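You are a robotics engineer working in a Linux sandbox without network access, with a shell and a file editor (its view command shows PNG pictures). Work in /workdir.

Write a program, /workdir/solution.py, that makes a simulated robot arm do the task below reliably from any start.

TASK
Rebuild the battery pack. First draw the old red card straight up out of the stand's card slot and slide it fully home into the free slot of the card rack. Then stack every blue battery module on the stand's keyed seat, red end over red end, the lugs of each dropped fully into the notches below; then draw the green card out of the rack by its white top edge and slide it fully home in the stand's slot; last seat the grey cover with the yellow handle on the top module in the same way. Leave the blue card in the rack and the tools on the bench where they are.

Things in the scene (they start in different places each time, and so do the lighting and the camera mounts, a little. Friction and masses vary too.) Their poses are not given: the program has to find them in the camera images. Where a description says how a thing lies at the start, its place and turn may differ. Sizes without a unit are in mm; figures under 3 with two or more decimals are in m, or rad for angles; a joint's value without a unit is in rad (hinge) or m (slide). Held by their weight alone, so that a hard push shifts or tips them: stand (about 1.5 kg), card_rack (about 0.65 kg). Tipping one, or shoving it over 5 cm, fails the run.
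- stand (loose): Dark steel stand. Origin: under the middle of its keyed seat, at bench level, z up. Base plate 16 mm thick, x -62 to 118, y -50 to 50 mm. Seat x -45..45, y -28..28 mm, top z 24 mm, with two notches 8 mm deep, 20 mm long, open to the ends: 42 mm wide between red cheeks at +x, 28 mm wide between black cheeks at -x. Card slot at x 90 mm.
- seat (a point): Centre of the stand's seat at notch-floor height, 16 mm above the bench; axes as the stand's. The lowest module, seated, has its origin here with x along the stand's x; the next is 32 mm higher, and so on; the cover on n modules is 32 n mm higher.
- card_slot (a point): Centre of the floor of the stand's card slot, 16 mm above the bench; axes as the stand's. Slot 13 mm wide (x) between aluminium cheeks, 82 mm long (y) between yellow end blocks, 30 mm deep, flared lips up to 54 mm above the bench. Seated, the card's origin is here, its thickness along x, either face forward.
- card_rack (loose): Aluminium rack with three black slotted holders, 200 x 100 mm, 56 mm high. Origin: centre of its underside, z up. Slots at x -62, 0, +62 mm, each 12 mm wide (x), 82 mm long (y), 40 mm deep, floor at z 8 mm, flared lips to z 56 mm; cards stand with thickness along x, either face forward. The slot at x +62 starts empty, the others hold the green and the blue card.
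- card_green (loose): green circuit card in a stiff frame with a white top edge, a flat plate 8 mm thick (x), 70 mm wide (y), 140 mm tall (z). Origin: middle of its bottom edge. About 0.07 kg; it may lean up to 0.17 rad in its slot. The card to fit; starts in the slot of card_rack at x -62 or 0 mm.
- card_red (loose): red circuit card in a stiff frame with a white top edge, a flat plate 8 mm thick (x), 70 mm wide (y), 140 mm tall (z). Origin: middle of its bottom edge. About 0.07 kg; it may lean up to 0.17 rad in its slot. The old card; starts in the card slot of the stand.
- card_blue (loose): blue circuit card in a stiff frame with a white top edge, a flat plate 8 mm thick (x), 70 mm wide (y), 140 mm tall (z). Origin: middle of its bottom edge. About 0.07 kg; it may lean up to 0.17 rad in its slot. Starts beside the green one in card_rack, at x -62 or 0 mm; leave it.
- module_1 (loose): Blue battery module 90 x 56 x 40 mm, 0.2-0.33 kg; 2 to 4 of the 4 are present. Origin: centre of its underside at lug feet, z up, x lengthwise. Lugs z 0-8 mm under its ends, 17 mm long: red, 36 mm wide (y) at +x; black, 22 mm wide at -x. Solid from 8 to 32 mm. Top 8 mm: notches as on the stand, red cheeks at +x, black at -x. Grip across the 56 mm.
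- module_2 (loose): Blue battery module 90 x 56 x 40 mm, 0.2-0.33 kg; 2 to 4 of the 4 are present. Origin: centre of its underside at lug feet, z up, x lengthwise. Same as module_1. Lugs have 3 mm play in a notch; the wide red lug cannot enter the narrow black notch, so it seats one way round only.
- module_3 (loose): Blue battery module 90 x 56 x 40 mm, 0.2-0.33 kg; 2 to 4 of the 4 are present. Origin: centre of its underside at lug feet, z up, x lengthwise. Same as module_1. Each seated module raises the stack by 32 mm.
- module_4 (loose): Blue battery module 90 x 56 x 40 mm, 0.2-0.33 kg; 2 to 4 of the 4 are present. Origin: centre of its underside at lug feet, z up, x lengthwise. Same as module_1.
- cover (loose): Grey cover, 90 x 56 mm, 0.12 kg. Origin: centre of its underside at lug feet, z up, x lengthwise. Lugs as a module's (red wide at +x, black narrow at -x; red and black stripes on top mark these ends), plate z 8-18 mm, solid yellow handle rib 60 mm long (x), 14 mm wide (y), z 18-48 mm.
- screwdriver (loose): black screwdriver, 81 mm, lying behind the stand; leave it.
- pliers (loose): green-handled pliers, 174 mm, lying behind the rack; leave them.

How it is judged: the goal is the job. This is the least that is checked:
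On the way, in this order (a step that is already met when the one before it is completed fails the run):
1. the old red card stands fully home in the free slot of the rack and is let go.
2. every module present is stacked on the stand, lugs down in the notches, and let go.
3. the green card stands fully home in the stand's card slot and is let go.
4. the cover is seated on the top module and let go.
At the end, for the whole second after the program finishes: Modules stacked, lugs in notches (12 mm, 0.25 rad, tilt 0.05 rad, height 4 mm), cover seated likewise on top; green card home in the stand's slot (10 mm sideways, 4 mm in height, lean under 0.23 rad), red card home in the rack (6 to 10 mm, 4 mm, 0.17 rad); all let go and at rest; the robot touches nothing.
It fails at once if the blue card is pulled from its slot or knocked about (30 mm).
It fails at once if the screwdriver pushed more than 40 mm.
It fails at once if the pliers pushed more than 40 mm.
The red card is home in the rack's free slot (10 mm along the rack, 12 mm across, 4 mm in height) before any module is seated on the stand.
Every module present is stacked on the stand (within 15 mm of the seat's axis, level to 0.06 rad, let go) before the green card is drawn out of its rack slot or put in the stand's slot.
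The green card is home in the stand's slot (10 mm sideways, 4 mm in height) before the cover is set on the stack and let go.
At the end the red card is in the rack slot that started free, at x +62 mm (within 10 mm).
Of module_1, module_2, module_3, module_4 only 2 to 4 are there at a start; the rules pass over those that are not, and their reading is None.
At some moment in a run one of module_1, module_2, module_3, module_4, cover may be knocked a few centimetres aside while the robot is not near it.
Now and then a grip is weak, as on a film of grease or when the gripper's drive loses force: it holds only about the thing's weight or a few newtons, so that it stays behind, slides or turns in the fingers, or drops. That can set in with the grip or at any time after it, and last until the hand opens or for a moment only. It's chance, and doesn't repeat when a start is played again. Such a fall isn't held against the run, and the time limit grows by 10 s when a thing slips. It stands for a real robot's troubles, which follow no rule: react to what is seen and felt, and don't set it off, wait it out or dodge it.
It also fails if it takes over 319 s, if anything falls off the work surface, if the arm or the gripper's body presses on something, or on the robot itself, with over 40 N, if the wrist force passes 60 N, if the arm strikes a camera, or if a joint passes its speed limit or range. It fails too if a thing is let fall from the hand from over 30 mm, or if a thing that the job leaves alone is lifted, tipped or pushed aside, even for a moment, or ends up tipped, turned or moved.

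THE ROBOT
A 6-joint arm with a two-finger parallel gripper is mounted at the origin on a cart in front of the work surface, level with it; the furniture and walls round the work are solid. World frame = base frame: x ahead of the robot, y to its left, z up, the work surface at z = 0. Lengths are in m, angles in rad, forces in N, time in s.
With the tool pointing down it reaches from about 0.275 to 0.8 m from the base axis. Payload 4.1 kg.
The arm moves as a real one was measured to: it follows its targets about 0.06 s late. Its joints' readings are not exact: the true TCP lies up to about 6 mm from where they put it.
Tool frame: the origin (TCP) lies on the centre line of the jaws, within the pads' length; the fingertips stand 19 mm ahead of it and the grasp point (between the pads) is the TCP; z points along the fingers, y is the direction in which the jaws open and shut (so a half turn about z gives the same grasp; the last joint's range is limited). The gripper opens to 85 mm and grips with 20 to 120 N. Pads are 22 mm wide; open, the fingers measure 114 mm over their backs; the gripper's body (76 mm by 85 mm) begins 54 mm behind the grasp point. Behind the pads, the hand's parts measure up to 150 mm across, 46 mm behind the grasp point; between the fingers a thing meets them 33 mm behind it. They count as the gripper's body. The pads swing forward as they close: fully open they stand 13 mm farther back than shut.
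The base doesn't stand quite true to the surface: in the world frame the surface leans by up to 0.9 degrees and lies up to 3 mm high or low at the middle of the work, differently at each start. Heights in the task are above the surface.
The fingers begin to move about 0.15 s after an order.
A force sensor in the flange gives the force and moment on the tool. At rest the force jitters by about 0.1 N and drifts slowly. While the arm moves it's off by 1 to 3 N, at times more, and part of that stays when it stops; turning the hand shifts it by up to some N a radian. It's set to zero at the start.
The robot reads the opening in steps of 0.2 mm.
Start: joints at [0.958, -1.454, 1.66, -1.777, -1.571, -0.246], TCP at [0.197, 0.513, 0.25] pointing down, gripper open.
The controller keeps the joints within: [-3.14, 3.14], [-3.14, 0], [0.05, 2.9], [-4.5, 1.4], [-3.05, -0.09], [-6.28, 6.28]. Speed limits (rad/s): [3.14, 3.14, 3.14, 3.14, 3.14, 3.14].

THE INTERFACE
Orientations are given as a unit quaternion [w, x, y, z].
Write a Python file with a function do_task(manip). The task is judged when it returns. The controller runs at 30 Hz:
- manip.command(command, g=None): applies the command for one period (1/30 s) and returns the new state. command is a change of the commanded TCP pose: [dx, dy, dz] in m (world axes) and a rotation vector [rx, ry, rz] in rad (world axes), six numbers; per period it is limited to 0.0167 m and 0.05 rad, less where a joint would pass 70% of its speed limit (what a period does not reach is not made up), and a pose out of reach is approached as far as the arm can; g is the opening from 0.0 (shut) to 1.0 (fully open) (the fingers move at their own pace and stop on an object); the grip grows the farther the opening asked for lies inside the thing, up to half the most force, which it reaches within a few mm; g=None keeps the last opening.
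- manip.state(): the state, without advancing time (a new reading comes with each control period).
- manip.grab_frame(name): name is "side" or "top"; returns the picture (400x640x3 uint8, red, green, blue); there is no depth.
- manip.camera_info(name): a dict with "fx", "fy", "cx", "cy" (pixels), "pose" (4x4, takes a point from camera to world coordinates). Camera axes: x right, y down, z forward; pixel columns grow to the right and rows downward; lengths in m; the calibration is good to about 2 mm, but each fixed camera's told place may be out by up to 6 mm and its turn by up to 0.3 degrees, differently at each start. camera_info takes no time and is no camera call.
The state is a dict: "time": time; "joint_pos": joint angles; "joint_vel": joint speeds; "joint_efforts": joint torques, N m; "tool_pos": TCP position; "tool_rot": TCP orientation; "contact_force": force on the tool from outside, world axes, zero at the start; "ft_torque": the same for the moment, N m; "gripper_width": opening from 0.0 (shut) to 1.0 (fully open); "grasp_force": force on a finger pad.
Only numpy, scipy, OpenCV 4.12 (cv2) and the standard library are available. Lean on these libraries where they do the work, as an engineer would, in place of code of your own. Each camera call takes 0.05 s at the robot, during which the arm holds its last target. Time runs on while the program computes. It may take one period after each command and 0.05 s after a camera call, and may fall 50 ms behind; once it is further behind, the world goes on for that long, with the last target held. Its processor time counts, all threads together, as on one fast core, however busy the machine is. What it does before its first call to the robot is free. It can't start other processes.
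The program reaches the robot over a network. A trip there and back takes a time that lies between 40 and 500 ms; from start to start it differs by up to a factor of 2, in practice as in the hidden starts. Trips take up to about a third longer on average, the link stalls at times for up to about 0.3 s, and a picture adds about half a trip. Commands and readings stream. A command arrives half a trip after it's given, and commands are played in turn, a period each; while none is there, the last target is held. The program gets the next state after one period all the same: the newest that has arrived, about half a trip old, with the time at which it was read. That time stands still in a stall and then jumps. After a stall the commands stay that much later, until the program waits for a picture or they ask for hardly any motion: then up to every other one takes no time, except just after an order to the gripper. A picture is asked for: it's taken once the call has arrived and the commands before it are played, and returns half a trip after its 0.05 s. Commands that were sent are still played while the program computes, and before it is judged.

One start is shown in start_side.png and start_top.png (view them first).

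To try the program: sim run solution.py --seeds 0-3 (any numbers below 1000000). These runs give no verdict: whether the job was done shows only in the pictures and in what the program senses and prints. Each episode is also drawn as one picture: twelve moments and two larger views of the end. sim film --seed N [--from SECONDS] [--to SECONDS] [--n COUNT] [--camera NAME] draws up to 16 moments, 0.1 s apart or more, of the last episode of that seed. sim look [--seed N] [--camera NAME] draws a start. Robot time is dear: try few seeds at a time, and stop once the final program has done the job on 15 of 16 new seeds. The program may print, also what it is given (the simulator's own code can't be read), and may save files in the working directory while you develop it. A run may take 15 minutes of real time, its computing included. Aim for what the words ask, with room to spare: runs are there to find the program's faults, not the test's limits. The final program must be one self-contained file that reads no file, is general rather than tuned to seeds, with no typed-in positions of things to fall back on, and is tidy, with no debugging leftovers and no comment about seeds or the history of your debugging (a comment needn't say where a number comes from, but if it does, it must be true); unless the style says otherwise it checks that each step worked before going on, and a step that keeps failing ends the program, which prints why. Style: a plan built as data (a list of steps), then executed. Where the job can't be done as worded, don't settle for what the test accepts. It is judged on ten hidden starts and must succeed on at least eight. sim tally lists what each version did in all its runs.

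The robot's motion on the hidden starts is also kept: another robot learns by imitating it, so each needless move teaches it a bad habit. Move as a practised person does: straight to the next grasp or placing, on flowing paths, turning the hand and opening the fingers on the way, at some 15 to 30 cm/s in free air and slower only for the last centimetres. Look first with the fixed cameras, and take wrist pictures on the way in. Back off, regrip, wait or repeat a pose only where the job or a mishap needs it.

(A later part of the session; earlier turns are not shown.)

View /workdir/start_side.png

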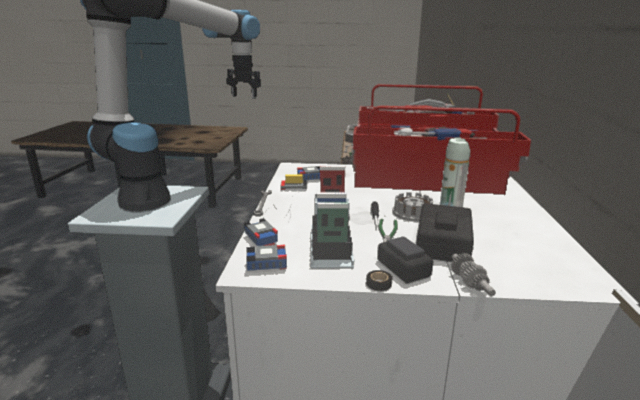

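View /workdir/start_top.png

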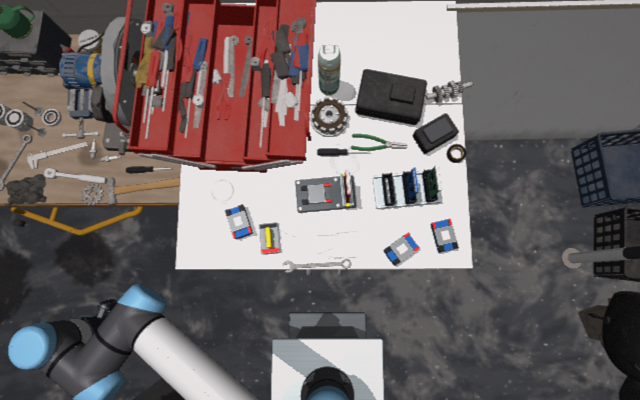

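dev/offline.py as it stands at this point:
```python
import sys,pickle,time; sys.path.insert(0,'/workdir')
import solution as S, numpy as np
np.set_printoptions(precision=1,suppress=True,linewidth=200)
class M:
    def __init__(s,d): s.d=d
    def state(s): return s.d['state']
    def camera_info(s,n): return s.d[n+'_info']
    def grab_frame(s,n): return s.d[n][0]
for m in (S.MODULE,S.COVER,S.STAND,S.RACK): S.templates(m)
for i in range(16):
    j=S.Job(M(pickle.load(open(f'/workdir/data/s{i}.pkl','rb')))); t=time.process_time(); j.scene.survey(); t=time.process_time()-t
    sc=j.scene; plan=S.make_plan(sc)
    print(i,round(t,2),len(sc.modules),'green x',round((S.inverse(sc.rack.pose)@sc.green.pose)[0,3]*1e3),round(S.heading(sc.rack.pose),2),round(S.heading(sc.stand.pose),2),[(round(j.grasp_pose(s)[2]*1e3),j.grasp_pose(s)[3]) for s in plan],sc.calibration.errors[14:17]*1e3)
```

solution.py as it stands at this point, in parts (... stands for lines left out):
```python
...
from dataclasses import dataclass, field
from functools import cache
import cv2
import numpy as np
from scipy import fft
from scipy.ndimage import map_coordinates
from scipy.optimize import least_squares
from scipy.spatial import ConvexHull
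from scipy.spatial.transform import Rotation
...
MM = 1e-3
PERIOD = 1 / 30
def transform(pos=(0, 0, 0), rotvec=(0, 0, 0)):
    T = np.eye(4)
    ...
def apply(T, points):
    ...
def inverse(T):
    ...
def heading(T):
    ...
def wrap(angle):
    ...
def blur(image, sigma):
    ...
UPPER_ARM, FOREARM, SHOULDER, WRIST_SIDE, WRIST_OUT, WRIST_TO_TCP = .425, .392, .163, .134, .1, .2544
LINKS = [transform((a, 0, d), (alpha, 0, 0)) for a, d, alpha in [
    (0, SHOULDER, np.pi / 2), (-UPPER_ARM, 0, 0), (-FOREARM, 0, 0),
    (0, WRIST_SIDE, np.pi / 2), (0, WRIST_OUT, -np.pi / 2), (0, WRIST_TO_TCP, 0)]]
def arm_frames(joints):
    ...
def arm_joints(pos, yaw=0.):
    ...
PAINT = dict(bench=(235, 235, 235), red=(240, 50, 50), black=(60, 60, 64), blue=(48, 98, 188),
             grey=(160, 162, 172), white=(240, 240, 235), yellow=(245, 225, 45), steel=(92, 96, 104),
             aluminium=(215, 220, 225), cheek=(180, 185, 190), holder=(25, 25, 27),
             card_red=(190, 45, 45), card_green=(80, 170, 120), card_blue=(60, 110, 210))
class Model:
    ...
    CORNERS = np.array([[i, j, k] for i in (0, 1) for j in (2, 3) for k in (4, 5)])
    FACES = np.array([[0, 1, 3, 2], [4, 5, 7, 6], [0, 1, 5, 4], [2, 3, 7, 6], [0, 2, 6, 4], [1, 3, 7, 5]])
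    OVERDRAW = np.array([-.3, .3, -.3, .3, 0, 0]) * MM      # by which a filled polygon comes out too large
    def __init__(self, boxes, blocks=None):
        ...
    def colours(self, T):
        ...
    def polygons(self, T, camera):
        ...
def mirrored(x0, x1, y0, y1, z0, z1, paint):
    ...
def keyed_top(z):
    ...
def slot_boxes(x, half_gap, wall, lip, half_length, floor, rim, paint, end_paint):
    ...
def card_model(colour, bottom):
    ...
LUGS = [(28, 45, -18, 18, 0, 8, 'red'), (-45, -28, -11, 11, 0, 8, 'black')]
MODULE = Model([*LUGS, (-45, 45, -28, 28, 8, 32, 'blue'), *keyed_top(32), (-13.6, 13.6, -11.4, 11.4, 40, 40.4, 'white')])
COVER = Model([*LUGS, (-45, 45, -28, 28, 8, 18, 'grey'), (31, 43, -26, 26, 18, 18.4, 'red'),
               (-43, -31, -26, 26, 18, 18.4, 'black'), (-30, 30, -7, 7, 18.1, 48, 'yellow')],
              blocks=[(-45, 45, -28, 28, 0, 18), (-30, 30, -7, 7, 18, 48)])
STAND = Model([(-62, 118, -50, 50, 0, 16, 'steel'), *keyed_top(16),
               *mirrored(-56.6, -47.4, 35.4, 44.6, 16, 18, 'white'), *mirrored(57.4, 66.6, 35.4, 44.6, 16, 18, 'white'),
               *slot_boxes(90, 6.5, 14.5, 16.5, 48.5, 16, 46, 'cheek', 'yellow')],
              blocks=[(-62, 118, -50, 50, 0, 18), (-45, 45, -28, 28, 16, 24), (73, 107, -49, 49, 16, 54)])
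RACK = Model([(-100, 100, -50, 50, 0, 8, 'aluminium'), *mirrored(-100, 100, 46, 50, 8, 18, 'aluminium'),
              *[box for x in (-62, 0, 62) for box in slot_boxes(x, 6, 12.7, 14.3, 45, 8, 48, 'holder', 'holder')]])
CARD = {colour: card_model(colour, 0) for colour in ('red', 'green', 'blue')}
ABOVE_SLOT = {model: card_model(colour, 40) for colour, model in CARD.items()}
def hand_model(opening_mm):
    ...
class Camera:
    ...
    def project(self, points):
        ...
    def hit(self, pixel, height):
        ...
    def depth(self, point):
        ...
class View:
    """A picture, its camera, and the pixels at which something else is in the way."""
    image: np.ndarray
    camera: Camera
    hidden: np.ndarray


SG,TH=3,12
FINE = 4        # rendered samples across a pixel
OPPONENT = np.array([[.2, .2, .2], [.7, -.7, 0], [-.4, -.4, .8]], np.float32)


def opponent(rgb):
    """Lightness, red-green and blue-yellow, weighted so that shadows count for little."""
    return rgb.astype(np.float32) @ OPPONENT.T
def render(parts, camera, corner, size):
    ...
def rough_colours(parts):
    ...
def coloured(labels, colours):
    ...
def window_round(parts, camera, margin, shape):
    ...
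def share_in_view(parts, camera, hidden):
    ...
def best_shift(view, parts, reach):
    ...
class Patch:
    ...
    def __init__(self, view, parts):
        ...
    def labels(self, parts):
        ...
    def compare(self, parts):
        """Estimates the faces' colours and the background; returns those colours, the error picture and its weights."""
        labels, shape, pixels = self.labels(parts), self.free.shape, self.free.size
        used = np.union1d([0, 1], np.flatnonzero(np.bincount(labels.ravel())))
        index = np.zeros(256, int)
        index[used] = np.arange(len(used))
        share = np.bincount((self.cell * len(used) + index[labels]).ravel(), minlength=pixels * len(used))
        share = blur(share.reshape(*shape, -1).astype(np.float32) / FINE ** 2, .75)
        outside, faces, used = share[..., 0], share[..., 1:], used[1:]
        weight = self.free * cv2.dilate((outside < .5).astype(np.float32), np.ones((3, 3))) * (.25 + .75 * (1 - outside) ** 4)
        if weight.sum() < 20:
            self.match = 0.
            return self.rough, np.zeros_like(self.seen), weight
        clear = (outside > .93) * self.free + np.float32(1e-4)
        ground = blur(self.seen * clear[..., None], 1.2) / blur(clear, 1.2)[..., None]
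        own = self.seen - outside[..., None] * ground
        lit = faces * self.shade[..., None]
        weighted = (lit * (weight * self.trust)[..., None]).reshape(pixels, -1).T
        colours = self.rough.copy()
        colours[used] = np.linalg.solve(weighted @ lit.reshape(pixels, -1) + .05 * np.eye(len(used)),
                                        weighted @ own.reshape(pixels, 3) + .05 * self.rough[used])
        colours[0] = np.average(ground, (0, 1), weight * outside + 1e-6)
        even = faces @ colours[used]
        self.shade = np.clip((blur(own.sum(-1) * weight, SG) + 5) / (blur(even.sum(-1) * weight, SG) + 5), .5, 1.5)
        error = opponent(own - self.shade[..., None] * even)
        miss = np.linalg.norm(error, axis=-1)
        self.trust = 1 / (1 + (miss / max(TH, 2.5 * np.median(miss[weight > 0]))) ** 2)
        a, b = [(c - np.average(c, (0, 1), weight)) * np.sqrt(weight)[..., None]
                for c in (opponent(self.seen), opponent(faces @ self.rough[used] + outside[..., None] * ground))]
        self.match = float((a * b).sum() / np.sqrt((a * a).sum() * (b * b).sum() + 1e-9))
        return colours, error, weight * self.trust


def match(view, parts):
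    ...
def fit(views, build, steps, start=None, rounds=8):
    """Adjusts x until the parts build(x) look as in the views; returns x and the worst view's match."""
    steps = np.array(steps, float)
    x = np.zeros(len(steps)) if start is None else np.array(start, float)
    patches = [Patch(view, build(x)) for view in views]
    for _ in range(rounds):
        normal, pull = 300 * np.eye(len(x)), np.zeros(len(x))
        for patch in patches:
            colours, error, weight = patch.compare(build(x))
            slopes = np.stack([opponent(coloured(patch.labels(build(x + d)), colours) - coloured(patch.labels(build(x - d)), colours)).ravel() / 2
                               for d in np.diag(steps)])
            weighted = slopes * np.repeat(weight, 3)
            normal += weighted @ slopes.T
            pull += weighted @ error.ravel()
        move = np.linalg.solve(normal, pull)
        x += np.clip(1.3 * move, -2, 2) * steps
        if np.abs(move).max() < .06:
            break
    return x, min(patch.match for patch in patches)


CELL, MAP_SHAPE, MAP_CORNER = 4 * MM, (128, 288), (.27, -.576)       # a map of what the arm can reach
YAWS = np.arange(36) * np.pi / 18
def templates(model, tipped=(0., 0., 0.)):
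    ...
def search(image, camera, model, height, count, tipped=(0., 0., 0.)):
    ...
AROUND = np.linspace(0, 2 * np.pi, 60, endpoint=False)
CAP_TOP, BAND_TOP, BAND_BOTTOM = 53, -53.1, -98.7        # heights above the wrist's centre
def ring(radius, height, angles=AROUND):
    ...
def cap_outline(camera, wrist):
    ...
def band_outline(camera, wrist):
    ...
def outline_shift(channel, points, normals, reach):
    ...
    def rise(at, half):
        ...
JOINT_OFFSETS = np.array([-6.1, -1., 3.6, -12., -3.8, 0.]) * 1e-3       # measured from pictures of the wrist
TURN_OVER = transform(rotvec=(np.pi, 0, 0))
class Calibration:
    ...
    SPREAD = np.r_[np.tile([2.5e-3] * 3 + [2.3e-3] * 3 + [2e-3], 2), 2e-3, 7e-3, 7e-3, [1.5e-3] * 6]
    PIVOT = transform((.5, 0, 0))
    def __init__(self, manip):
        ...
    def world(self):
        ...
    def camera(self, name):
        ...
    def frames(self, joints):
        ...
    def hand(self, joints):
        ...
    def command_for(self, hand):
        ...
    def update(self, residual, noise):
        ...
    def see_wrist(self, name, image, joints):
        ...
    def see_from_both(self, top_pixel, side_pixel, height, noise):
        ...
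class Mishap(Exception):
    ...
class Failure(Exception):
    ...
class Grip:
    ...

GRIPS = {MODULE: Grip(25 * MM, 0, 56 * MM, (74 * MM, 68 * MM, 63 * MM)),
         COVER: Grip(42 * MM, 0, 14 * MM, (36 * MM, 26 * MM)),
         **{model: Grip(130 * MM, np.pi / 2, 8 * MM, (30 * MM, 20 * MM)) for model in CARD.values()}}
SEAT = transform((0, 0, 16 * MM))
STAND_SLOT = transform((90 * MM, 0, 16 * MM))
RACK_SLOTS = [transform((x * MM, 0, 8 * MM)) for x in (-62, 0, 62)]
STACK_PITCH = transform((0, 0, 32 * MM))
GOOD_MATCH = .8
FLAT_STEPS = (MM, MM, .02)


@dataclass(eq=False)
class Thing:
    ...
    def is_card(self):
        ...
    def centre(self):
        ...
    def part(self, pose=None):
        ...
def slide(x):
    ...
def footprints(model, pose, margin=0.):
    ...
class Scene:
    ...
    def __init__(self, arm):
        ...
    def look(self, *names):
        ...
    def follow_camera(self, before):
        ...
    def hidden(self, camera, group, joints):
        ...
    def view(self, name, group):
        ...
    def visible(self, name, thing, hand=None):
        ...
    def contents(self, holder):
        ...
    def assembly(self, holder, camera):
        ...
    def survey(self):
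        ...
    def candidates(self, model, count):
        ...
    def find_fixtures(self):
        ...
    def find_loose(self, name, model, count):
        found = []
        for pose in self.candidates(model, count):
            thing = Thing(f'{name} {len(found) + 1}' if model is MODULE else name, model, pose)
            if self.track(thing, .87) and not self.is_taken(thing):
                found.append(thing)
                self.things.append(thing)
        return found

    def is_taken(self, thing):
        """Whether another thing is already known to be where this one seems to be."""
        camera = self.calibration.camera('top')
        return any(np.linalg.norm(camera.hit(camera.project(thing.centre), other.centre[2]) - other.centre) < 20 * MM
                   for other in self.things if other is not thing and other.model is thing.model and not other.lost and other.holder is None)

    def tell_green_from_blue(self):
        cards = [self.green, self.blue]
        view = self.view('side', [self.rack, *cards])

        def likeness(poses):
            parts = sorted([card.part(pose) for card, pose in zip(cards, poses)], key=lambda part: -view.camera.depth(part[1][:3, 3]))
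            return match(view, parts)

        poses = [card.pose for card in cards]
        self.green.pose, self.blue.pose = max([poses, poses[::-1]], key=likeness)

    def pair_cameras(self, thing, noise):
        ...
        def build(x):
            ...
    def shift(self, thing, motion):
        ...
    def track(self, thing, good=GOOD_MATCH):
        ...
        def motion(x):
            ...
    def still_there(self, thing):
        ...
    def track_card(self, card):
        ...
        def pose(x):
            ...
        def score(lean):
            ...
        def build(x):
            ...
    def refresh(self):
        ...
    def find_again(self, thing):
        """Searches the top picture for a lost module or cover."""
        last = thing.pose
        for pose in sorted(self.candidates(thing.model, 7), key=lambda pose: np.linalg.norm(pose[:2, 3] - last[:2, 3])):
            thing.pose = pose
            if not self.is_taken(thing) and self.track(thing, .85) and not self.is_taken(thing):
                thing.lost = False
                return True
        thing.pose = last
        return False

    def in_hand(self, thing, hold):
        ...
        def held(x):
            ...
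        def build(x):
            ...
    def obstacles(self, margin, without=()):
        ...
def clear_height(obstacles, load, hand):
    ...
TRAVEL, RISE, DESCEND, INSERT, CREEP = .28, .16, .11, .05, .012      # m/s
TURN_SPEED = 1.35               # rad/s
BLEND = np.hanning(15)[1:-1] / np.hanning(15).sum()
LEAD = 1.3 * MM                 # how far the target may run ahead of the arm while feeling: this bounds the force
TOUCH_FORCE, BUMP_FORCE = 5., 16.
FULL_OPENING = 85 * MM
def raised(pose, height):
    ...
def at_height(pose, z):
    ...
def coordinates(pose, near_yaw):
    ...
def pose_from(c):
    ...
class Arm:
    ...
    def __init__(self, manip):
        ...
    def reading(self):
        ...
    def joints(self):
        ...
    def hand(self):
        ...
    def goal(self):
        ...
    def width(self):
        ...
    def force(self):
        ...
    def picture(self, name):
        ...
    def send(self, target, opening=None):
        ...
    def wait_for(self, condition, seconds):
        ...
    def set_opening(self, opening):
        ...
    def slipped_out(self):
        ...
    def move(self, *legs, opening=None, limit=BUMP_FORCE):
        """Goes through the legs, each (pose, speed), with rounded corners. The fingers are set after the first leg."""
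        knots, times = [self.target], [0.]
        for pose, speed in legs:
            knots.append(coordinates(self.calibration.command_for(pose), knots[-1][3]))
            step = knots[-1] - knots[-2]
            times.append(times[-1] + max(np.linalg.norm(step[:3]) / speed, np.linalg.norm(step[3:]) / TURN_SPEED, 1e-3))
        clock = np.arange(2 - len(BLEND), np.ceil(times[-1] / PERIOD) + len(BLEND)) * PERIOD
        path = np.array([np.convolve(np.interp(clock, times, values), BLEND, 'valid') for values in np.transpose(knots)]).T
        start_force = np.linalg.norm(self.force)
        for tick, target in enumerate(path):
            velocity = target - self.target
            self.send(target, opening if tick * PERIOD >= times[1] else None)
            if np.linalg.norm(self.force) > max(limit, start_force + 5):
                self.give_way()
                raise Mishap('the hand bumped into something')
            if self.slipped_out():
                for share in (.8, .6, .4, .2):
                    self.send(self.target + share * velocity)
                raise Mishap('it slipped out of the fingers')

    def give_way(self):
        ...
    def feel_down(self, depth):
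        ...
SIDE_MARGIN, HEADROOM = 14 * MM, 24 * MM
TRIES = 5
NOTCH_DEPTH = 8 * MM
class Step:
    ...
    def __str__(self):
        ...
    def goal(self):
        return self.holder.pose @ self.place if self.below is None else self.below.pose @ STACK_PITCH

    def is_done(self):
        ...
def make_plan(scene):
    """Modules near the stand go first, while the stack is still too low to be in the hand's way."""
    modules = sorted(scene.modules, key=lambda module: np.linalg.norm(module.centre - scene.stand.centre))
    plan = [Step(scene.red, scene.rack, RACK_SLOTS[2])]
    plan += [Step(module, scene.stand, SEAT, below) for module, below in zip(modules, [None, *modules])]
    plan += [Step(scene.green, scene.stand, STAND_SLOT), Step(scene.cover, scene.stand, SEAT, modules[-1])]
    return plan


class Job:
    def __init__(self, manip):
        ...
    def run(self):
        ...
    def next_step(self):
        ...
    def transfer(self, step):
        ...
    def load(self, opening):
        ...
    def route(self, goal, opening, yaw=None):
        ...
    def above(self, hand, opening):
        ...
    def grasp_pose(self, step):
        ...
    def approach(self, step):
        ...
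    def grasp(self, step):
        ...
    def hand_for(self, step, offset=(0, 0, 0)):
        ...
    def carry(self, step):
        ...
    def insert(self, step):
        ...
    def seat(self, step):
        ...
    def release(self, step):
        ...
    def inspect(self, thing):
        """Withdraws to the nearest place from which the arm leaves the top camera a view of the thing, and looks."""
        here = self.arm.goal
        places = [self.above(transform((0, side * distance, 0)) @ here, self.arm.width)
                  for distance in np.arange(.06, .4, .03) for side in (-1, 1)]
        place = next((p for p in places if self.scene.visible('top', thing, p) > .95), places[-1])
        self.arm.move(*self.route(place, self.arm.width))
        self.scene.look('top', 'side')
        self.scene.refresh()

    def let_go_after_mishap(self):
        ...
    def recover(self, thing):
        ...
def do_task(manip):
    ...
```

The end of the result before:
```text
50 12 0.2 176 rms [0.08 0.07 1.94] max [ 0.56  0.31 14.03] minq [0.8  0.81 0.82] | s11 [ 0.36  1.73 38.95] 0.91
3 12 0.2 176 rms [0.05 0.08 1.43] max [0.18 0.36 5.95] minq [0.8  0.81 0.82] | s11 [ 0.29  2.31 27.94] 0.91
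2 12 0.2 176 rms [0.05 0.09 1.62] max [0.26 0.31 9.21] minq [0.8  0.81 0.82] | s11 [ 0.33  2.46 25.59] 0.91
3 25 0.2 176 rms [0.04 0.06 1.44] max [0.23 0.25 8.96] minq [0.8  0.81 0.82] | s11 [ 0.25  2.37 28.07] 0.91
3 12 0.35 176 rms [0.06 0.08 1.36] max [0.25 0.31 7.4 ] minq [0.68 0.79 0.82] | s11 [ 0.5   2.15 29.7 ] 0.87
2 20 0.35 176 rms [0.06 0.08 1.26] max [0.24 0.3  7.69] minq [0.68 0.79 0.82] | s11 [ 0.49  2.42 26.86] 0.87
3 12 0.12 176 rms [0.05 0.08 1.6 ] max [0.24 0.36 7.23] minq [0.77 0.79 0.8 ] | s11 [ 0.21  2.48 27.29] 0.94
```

```bash
cd /workdir; python3 - <<'E'
s=open('solution.py').read()
s=s.replace("SG,TH=3,12\n","").replace("weight, SG)","weight, 3)").replace("max(TH,","max(20,")
a=s.index("    def is_taken");b=s.index("    def tell_green")
s=s[:a]+'''    def is_taken(self, thing):
        """Whether, seen from above, the thing overlaps a module or cover that is already known."""
        camera = self.calibration.camera('top')

        def outline(t):
            return cv2.minAreaRect(camera.project(apply(t.pose, t.model.centre + .75 * (t.model.corners - t.model.centre)))
                                   .reshape(-1, 2).astype(np.float32))

        return any(cv2.rotatedRectangleIntersection(outline(thing), outline(other))[0] for other in self.things
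                   if other is not thing and other.model in (MODULE, COVER) and not other.lost)

'''+s[b:]
s=s.replace("if self.track(thing, .87) and not self.is_taken(thing):","if not self.is_taken(thing) and self.track(thing):")
s=s.replace("if not self.is_taken(thing) and self.track(thing, .85) and not self.is_taken(thing):","if not self.is_taken(thing) and self.track(thing):")
open('solution.py','w').write(s)
E
export OMP_NUM_THREADS=1 OPENBLAS_NUM_THREADS=1; python3 dev/offline.py | cut -c1-30; time sim run dev/trace.py --seeds 0
```

```text
0 0.84 4 green x 0 1.62 -1.96 
1 0.41 3 green x -62 1.46 -1.2
2 0.39 3 green x 1 1.3 -1.9 [(
3 0.3 2 green x 0 1.35 -1.51 [
4 0.36 3 green x -62 1.35 -1.9
5 0.33 2 green x 1 1.29 -1.74 
6 0.36 4 green x 0 1.43 -1.67 
7 0.37 4 green x -62 1.67 -1.7
8 0.36 3 green x 0 1.45 -1.34 
9 0.34 2 green x 0 1.72 -1.35 
10 0.41 3 green x -62 1.67 -1.
11 0.39 3 green x -62 1.34 -1.
12 0.36 3 green x -62 1.33 -1.
13 0.35 2 green x -62 1.27 -1.
14 0.37 2 green x -62 1.61 -1.
15 0.37 3 green x -62 1.43 -1.
seed 0: ran (60.61 s, 1.18 s of it while the program computed)
  peaks (forces smoothed over 0.04 s; joint_speed as a share of its limit): {'wrist_N': 16.28, 'joint_speed': 0.56}
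  printed:
      0.3 survey [('stand', [534.0, -45.0]), ('red card', [500.0, -127.0]), ('rack', [575.0, -303.0]), ('green card', [575.0, -303.0]), ('blue card', [578.0, -365.0]), ('module 1', [436.0, -217.0]), ('module 2', [413.0, -336.0]), ('module 3', [432.0, 169.0]), ('module 4', [452.0, 348.0]), ('cover', [545.0, 250.0])]
      5.8 grasp red card w 7.0 f 60 F [-7.2 -5.3 -0.1] hold [   0.1    0.  -130. ] turn -2.7
      7.4    in hand [ 1.9  9.3 -1.1] 0.72
      9.6 release red card at [-0.2 -0.3 -0.3  0.1] peakF 13.2
     12.8 grasp module 1 w 55.0 f 62 F [-10.9  -2.8  10.4] hold [ -0.2   0.  -24.9] turn -1.33
     14.6    in hand [0.3 7.9] 0.86
     16.9 release module 1 at [0.1 0.1 0.3 0. ] peakF 8.0
            seen module 1 True vs put [-0.2 -1.   7.2] vs stand [-0.1 -0.9  7.2]
            seen module 1 True vs put [-0.2 -1.   7.2] vs stand [-0.1 -0.9  7.2]
     20.5 grasp module 3 w 55.0 f 63 F [ 4.6 -1.3  3.4] hold [  0.1   0.  -25. ] turn 0.76
     22.1    in hand [ 0.6 18.9] 0.83
     24.6 release module 3 at [ 0.1  0.4 -0.4  0. ] peakF 16.9
            seen module 3 True vs put [-0.7 -0.8  5.7] vs stand [-0.7 -1.4 12.9]
            seen module 3 True vs put [-0.7 -0.9  6.2] vs stand [-0.7 -1.5 13.5]
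     28.7 grasp module 2 w 55.0 f 65 F [-6.7 -1.8  5. ] hold [  0.4   0.  -25.4] turn -1.05
     30.8    in hand [0.9 6.5] 0.86
     33.0 release module 2 at [ 0.1  0.  -0.   0. ] peakF 6.1
            seen module 2 True vs put [ 0.  -0.8 14.7] vs stand [-0.6 -2.3 28.2]
            seen module 2 True vs put [ 0.  -0.8 15.4] vs stand [-0.6 -2.3 28.9]
     37.2 grasp module 4 w 55.0 f 66 F [-4.1 -0.4  1.2] hold [ -0.1   0.  -25. ] turn -0.67
     39.5    in hand [0.9 7.3] 0.85
     41.4 release module 4 at [ 0.1  0.1 -0.3  0. ] peakF 11.7
            seen module 4 True vs put [ 0.2 -0.7 -1.4] vs stand [-0.3 -3.  27.5]
            seen module 4 True vs put [ 0.2 -0.7 -0.5] vs stand [-0.3 -3.  28.4]
     45.1 grasp green card w 7.0 f 60 F [ 5.  -4.9  0.3] hold [   0.    0. -130.] turn 2.7
     47.4    in hand [ 2.4 -3.2  1.1] 0.7
     49.4 release green card at [0.  0.3 0.2 0.1] peakF 11.1
            seen module 4 True vs put [ 0.3 -0.7 -0.1] vs stand [-0.2 -3.  28.8]
     53.5 grasp cover w 12.8 f 62 F [  3.9 -11.4   2.2] hold [ -0.1   0.  -42.1] turn -0.82
     55.5    in hand [0.9 2.6] 0.81
     57.5 release cover at [ 0.1  0.1 -0.1 -0. ] peakF 17.4
            seen cover True vs put [ 0.5 -1.4 -6.8] vs stand [ 0.4 -4.4 21.9]
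    The pack is rebuilt.
    KEY 345141
seed 0 drawn, picture: /workdir/pics/film_29_0.png
1 run

real	1m4.464s
user	0m0.018s
sys	0m0.007s
```

View /workdir/pics/film_29_0.png

```bash
cd /workdir; cat > dev/plot.py <<'E'
import sys,pickle,numpy as np,cv2
d=pickle.load(open(f'/workdir/data/run_{sys.argv[1]}.pkl','rb'));L=d['log']
t0,t1=(float(sys.argv[2]),float(sys.argv[3])) if len(sys.argv)>2 else (0,L[-1][2]['time'])
t=np.array([l[2]['time'] for l in L]);P=np.array([l[2]['tool_pos'] for l in L]);F=np.array([l[2]['contact_force'] for l in L])
W=np.array([l[2]['gripper_width']*85 for l in L]);G=np.array([l[2]['grasp_force'] for l in L]);C=np.array([l[0] for l in L])*30
im=np.full((1000,1900,3),255,np.uint8)
def pl(row,ys,lo,hi,name):
    y0=row*200;cv2.line(im,(0,y0),(1900,y0),(0,0,0));cv2.putText(im,f'{name} {lo}..{hi}',(5,y0+14),0,.45,(0,0,0))
    z=int(y0+200-200*(0-lo)/(hi-lo));cv2.line(im,(0,z),(1900,z),(210,210,210)) if lo<0 else 0
    for y,c in zip(ys,[(0,0,220),(0,160,0),(220,0,0)]):
        cv2.polylines(im,[np.c_[(t-t0)/(t1-t0)*1900,y0+200-200*(np.clip(y,lo,hi)-lo)/(hi-lo)].astype(np.int32)],False,c,1,cv2.LINE_AA)
for s in range(int(t0),int(t1)+1,max(1,int((t1-t0)/25))):
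    x=int((s-t0)/(t1-t0)*1900);cv2.line(im,(x,0),(x,1000),(230,230,230));cv2.putText(im,str(s),(x,995),0,.4,(0,0,0))
pl(0,[P[:,0]-.5,P[:,1]],-.4,.5,'x y');pl(1,[P[:,2]],0,.33,'z');pl(2,[np.linalg.norm(C[:,:3],axis=1),np.linalg.norm(C[:,3:],axis=1)/5],0,.35,'speed, turn/5');pl(3,F.T,-25,25,'F');pl(4,[W,G],0,90,'width, grip')
for p in d['pics']: x=int((p[2]['time']-t0)/(t1-t0)*1900);cv2.circle(im,(x,410),3,(0,0,0),-1)
cv2.imwrite('/tmp/p.png',im)
E
python3 dev/plot.py 345141
```

View /tmp/p.png

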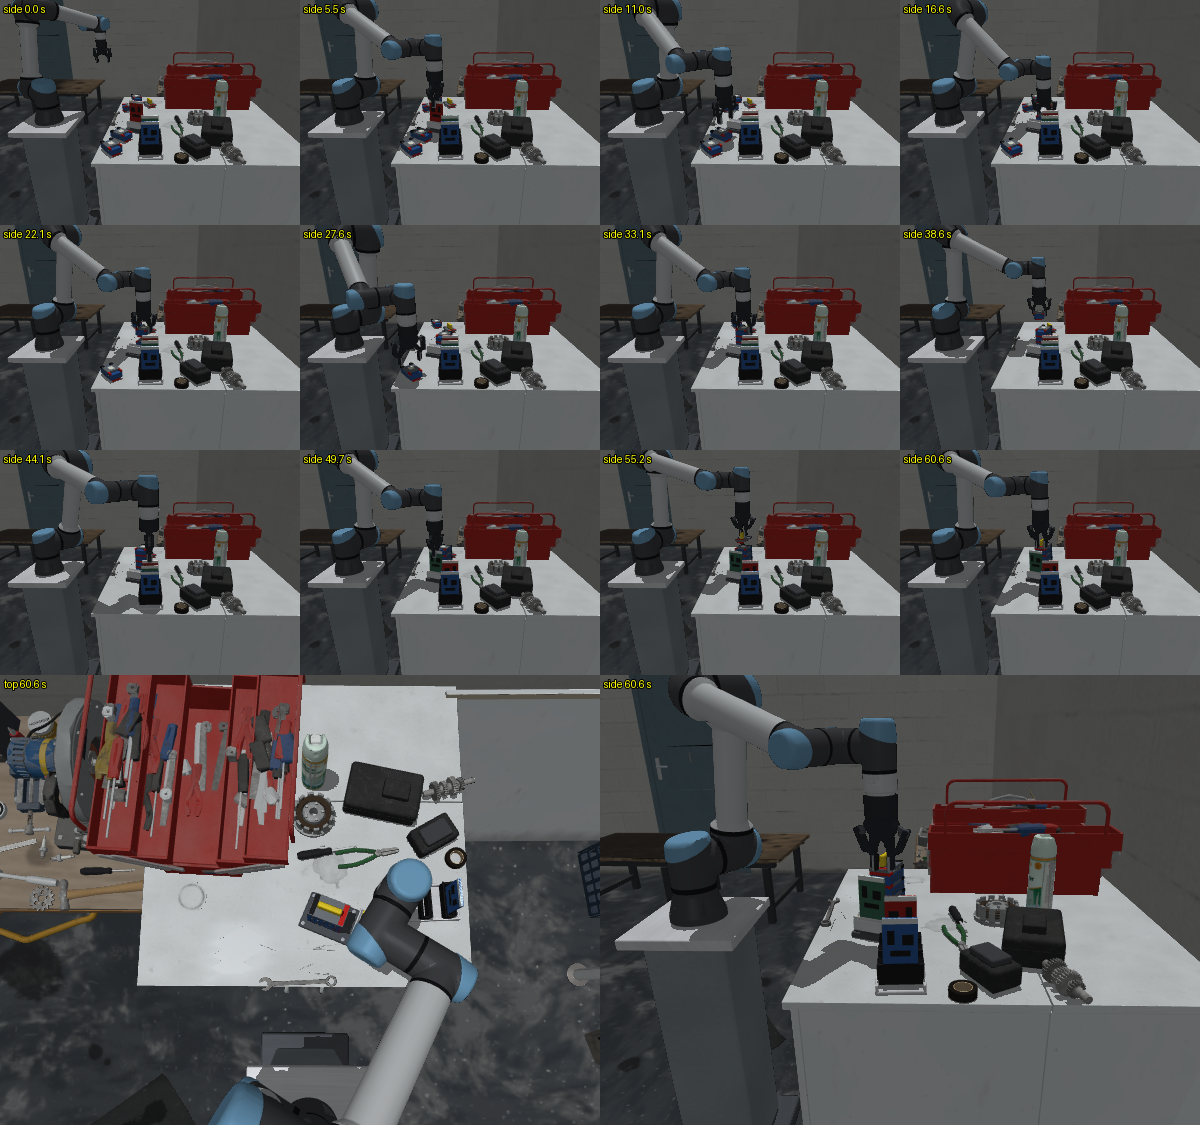

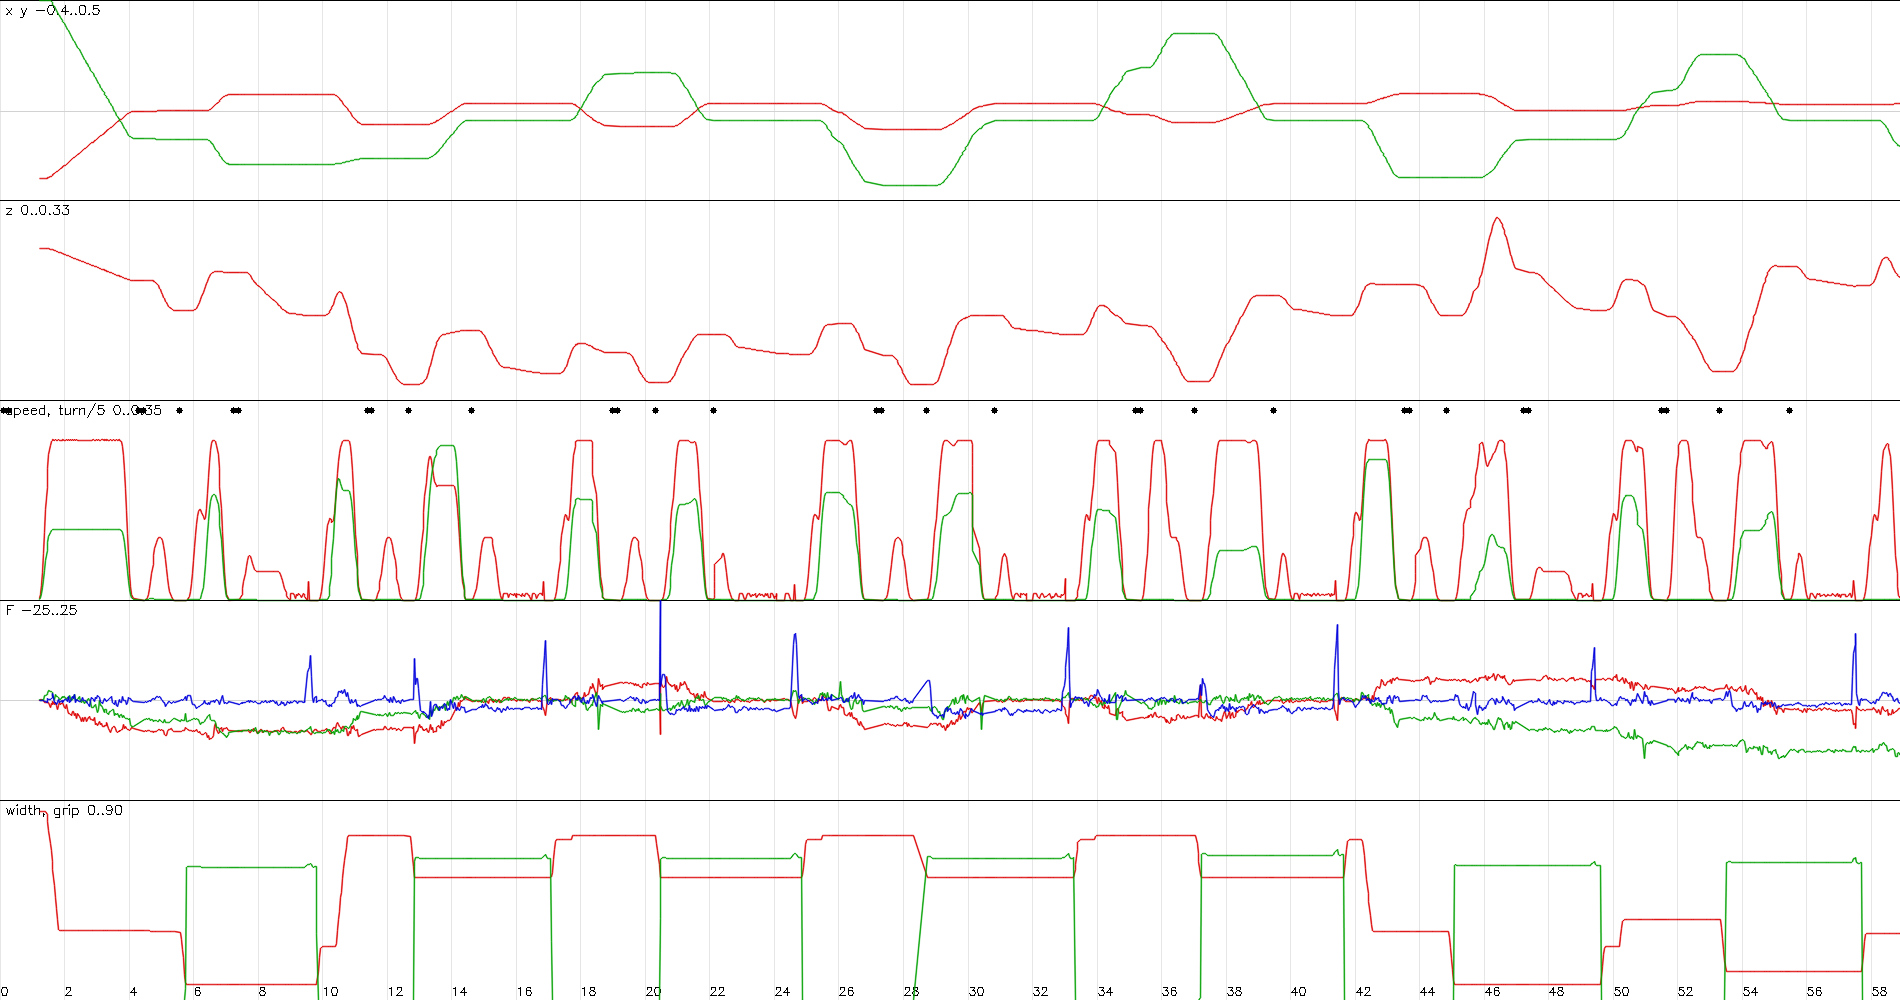

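```bash
cd /workdir; python3 - <<'E'
s=open('solution.py').read()
s=s.replace('''        start_force = np.linalg.norm(self.force)
        for tick''','''        usual = self.force
        for tick''')
s=s.replace('''            if np.linalg.norm(self.force) > max(limit, start_force + 5):
''','''            usual = usual + .1 * (self.force - usual)       # the sensor's offset wanders as the hand turns
            if np.linalg.norm(self.force - usual) > limit and self.force[2] > -limit / 2 or np.linalg.norm(self.force) > 2 * BUMP_FORCE:
''')
s=s.replace('''        return self.holder.pose @ self.place if self.below is None else self.below.pose @ STACK_PITCH
''','''        """A stacked thing aims halfway between the one below and the seat's axis, so that errors do not add up."""
        goal = self.holder.pose @ self.place
        if self.below:
            off = inverse(goal) @ self.below.pose
            goal = goal @ slide(np.r_[off[:2, 3], heading(off)] / 2)
        return goal
''')
s=s.replace('''    plan += [Step(module, scene.stand, SEAT, below) for module, below in zip(modules, [None, *modules])]
    plan += [Step(scene.green, scene.stand, STAND_SLOT), Step(scene.cover, scene.stand, SEAT, modules[-1])]''',
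'''    stack = [Step(thing, scene.stand, raised(SEAT, level * STACK_PITCH), below)
             for level, (thing, below) in enumerate(zip([*modules, scene.cover], [None, *modules]))]
    plan += [*stack[:-1], Step(scene.green, scene.stand, STAND_SLOT), stack[-1]]''')
s=s.replace("STACK_PITCH = transform((0, 0, 32 * MM))","STACK_PITCH = 32 * MM")
s=s.replace("        here = self.arm.goal\n","        here = self.above(self.arm.goal, self.arm.width)\n")
open('solution.py','w').write(s)
E
time sim run dev/trace.py --seeds 1-8 > /tmp/r1.log; cut -c1-200 /tmp/r1.log | grep -v survey
```

```text
seed 1: ran (11.41 s, 1.07 s of it while the program computed)
  peaks (forces smoothed over 0.04 s; joint_speed as a share of its limit): {'wrist_N': 37.03, 'joint_speed': 0.21}
  printed:
      5.9 grasp red card w 7.0 f 61 F [-3.2 -1.3 -0.7] hold [   0.     0.  -129.8] turn 2.68
      7.6    in hand [-1.9 -6.2  1.2] 0.64
    8.4 s, red card to the rack: the hand bumped into something
    Stopped: the red card is not to be found.
    KEY 361148
seed 2: ran (9.75 s, 1.14 s of it while the program computed)
  peaks (forces smoothed over 0.04 s; joint_speed as a share of its limit): {'wrist_N': 2.34, 'joint_speed': 0.23}
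  printed:
      6.1 grasp red card w 7.0 f 61 F [-2.2 -1.1 -0.4] hold [   0.    0. -130.] turn -3.09
    6.8 s, red card to the rack: it slipped out of the fingers
    Stopped: the red card is not to be found.
    KEY 327247
seed 3: ran (26.69 s, 1.68 s of it while the program computed)
  peaks (forces smoothed over 0.04 s; joint_speed as a share of its limit): {'wrist_N': 9.64, 'joint_speed': 0.24}
  printed:
      5.8 grasp red card w 7.0 f 61 F [0.2 1.2 8.5] hold [   0.    0. -130.] turn 2.85
      7.6    in hand [ 2.3 13.6  1. ] 0.65
      9.7 release red card at [-0.  -0.2  0.8 -0. ] peakF 7.7
    12.8 s, module 1 to the stand: it is not where it was
    16.1 s, module 1 to the stand: it is not where it was
    19.2 s, module 1 to the stand: it is not where it was
    22.2 s, module 1 to the stand: it is not where it was
    25.3 s, module 1 to the stand: it is not where it was
    Stopped: module 1 to the stand went wrong 5 times.
    KEY 325923
seed 4: ran (24.49 s, 1.64 s of it while the program computed)
  peaks (forces smoothed over 0.04 s; joint_speed as a share of its limit): {'wrist_N': 12.65, 'joint_speed': 0.41}
  printed:
      5.7 grasp red card w 7.3 f 44 F [-1.1  3.  12.9] hold [  -0.1    0.  -129.9] turn -3.02
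      7.4    in hand [ 2.5 -4.4  2.2] 0.65
      9.5 release red card at [-0.1 -0.4 -0.2  0. ] peakF 11.2
    12.2 s, module 1 to the stand: it is not where it was
    14.9 s, module 1 to the stand: it is not where it was
    17.7 s, module 1 to the stand: it is not where it was
    20.4 s, module 1 to the stand: it is not where it was
    23.1 s, module 1 to the stand: it is not where it was
    Stopped: module 1 to the stand went wrong 5 times.
    KEY 358498
seed 5: ran (35.93 s, 1.12 s of it while the program computed)
  peaks (forces smoothed over 0.04 s; joint_speed as a share of its limit): {'wrist_N': 19.71, 'joint_speed': 0.54}
  printed:
      6.0 grasp red card w 7.0 f 59 F [ 4.2 -2.6  1.2] hold [   0.     0.  -129.9] turn 3.03
      7.8    in hand [ 2.7 16.   3.2] 0.64
     10.2 release red card at [-0.1 -0.2 -0.5  0.1] peakF 8.2
     13.8 grasp module 2 w 55.0 f 64 F [ 2.2 -3.4  2.6] hold [  0.1   0.  -24.9] turn -0.3
     15.6    in hand [ -1.1 -11. ] 0.84
     17.6 release module 2 at [ 0.1  0.1  0.2 -0. ] peakF 10.1
            seen module 2 True vs put [-0.3 -0.4 -2.7] vs stand [-0.2 -0.3 -2.7]
    20.1 s, module 1 to the stand: it is not where it was
            seen module 2 True vs put [-0.3 -0.4 -3.2] vs stand [-0.2 -0.3 -3.2]
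            seen module 2 True vs put [-0.4 -0.5 -3.5] vs stand [-0.2 -0.4 -3.5]
            seen module 2 True vs put [-0.3 -0.5 -3.6] vs stand [-0.2 -0.4 -3.7]
     24.2 grasp module 1 w 55.0 f 65 F [ 3.6 -1.9  1.1] hold [  0.   0. -25.] turn -1.56
     26.2    in hand [  0.  -46.8] 0.86
     28.3 release module 1 at [ 0.2  0.2 -0.3  0.1] peakF 12.1
            seen module 1 True vs put [-0.3 -0.6 -7.2] vs stand [-0.3 -0.6 -8.9]
            seen module 1 True vs put [-0.4 -0.6 -7.1] vs stand [-0.3 -0.6 -8.8]
     32.1 grasp green card w 7.0 f 60 F [ 3.5 -2.4 -0. ] hold [   0.    0. -130.] turn -3.03
    32.8 s, green card to the stand: it slipped out of the fingers
            seen module 1 True vs put [-0.4 -0.6 -7.2] vs stand [-0.3 -0.6 -8.9]
    Stopped: the green card is not to be found.
    KEY 321559
seed 6: ran (61.55 s, 1.37 s of it while the program computed)
  peaks (forces smoothed over 0.04 s; joint_speed as a share of its limit): {'wrist_N': 15.73, 'joint_speed': 0.58}
  printed:
      5.7 grasp red card w 7.0 f 60 F [ 2.4 -4.1  1.5] hold [  -0.    0. -130.] turn 3.1
      7.5    in hand [ 1.6 27.2  3.5] 0.68
      9.6 release red card at [-0.1 -0.4  0.5  0.1] peakF 9.7
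     13.5 grasp module 1 w 55.0 f 66 F [0.1 0.5 9.2] hold [ -0.2   0.  -24.8] turn 0.61
     15.3    in hand [  0.1 -33.8] 0.85
     17.5 release module 1 at [ 0.   0.2 -0.3  0.1] peakF 8.3
            seen module 1 True vs put [ -0.   -0.8 -13.5] vs stand [ -0.   -0.7 -13.3]
     21.1 grasp module 2 w 55.0 f 63 F [-1.3 -2.8  4.5] hold [  0.   0. -25.] turn -2.25
     23.5    in hand [  0.1 -16.8] 0.84
     25.3 release module 2 at [0.  0.3 0.4 0.2] peakF 11.6
            seen module 2 True vs put [-0.8 -1.3 -8.2] vs stand [ -0.8  -1.3 -14.7]
            seen module 2 True vs put [-0.8 -1.3 -8.5] vs stand [ -0.8  -1.4 -15. ]
     29.0 grasp module 3 w 55.0 f 64 F [-2.1 -7.5  2.9] hold [ -0.    0.  -24.9] turn -0.12
     30.6    in hand [ -0.3 -21.1] 0.85
     32.6 release module 3 at [0.  0.2 0.2 0.1] peakF 12.3
            seen module 3 True vs put [-0.4 -1.1 -1.6] vs stand [-0.8 -1.6 -9. ]
     37.1 grasp module 4 w 55.0 f 65 F [-3.7 -1.7 -1.7] hold [  0.3   0.  -25. ] turn -1.67
     39.3    in hand [-1.  42.3] 0.88
     41.3 release module 4 at [0.  0.2 0.3 0.1] peakF 8.3
            seen module 4 True vs put [-0.3 -1.2  7.1] vs stand [-0.6 -1.8  2.7]
            seen module 4 True vs put [-0.3 -1.3  6.3] vs stand [-0.7 -1.8  1.9]
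     45.3 grasp green card w 7.0 f 62 F [-4.9 -3.9  0.2] hold [   0.     0.  -129.8] turn -3.1
     47.7    in hand [ 3.4 13.8 -0.8] 0.71
     50.1 release green card at [ 0.1  0.4 -0.3  0.1] peakF 12.8
            seen module 4 True vs put [-0.3 -1.3  6.7] vs stand [-0.6 -1.8  2.4]
            seen module 4 True vs put [-0.3 -1.3  6.3] vs stand [-0.6 -1.8  2. ]
     54.0 grasp cover w 12.8 f 60 F [-3.7 -7.2  1.6] hold [  0.1   0.  -41.9] turn 0.1
     56.1    in hand [ 0.7 -2.6] 0.9
     58.2 release cover at [ 0.   0.2 -0.7  0.2] peakF 12.2
            seen cover True vs put [ 0.3 -1.5 -5.9] vs stand [ 0.  -2.2 -4.7]
    The pack is rebuilt.
    KEY 343539
seed 7: ran (11.16 s, 1.15 s of it while the program computed)
  peaks (forces smoothed over 0.04 s; joint_speed as a share of its limit): {'wrist_N': 40.95, 'joint_speed': 0.23}
  printed:
      5.8 grasp red card w 7.0 f 61 F [-0.7 -2.9  0.6] hold [   0.    0. -130.] turn -2.83
      7.4    in hand [ 3.  -2.3 -1.5] 0.71
    8.2 s, red card to the rack: the hand bumped into something
    Stopped: the red card is not to be found.
    KEY 336538
seed 8: ran (26.32 s, 1.52 s of it while the program computed)
  peaks (forces smoothed over 0.04 s; joint_speed as a share of its limit): {'wrist_N': 13.16, 'joint_speed': 0.21}
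  printed:
      5.9 grasp red card w 7.0 f 60 F [-1.   2.4  1.7] hold [  -0.     0.  -129.9] turn 2.79
      7.7    in hand [ 2.4 14.4  1.9] 0.68
     10.0 release red card at [-0.2 -0.2  0.  -0. ] peakF 9.6
    13.2 s, module 3 to the stand: it is not where it was
    16.2 s, module 3 to the stand: it is not where it was
    19.1 s, module 3 to the stand: it is not where it was
    22.0 s, module 3 to the stand: it is not where it was
    24.9 s, module 3 to the stand: it is not where it was
    Stopped: module 3 to the stand went wrong 5 times.
    KEY 327111
seed 1 drawn, picture: /workdir/pics/film_37_1.png
seed 2 drawn, picture: /workdir/pics/film_37_2.png
seed 3 drawn, picture: /workdir/pics/film_37_3.png
seed 4 drawn, picture: /workdir/pics/film_37_4.png
seed 5 drawn, picture: /workdir/pics/film_37_5.png
seed 6 drawn, picture: /workdir/pics/film_37_6.png
seed 7 drawn, picture: /workdir/pics/film_37_7.png
seed 8 drawn, picture: /workdir/pics/film_37_8.png
8 run

real	2m29.709s
user	0m0.026s
sys	0m0.004s
```

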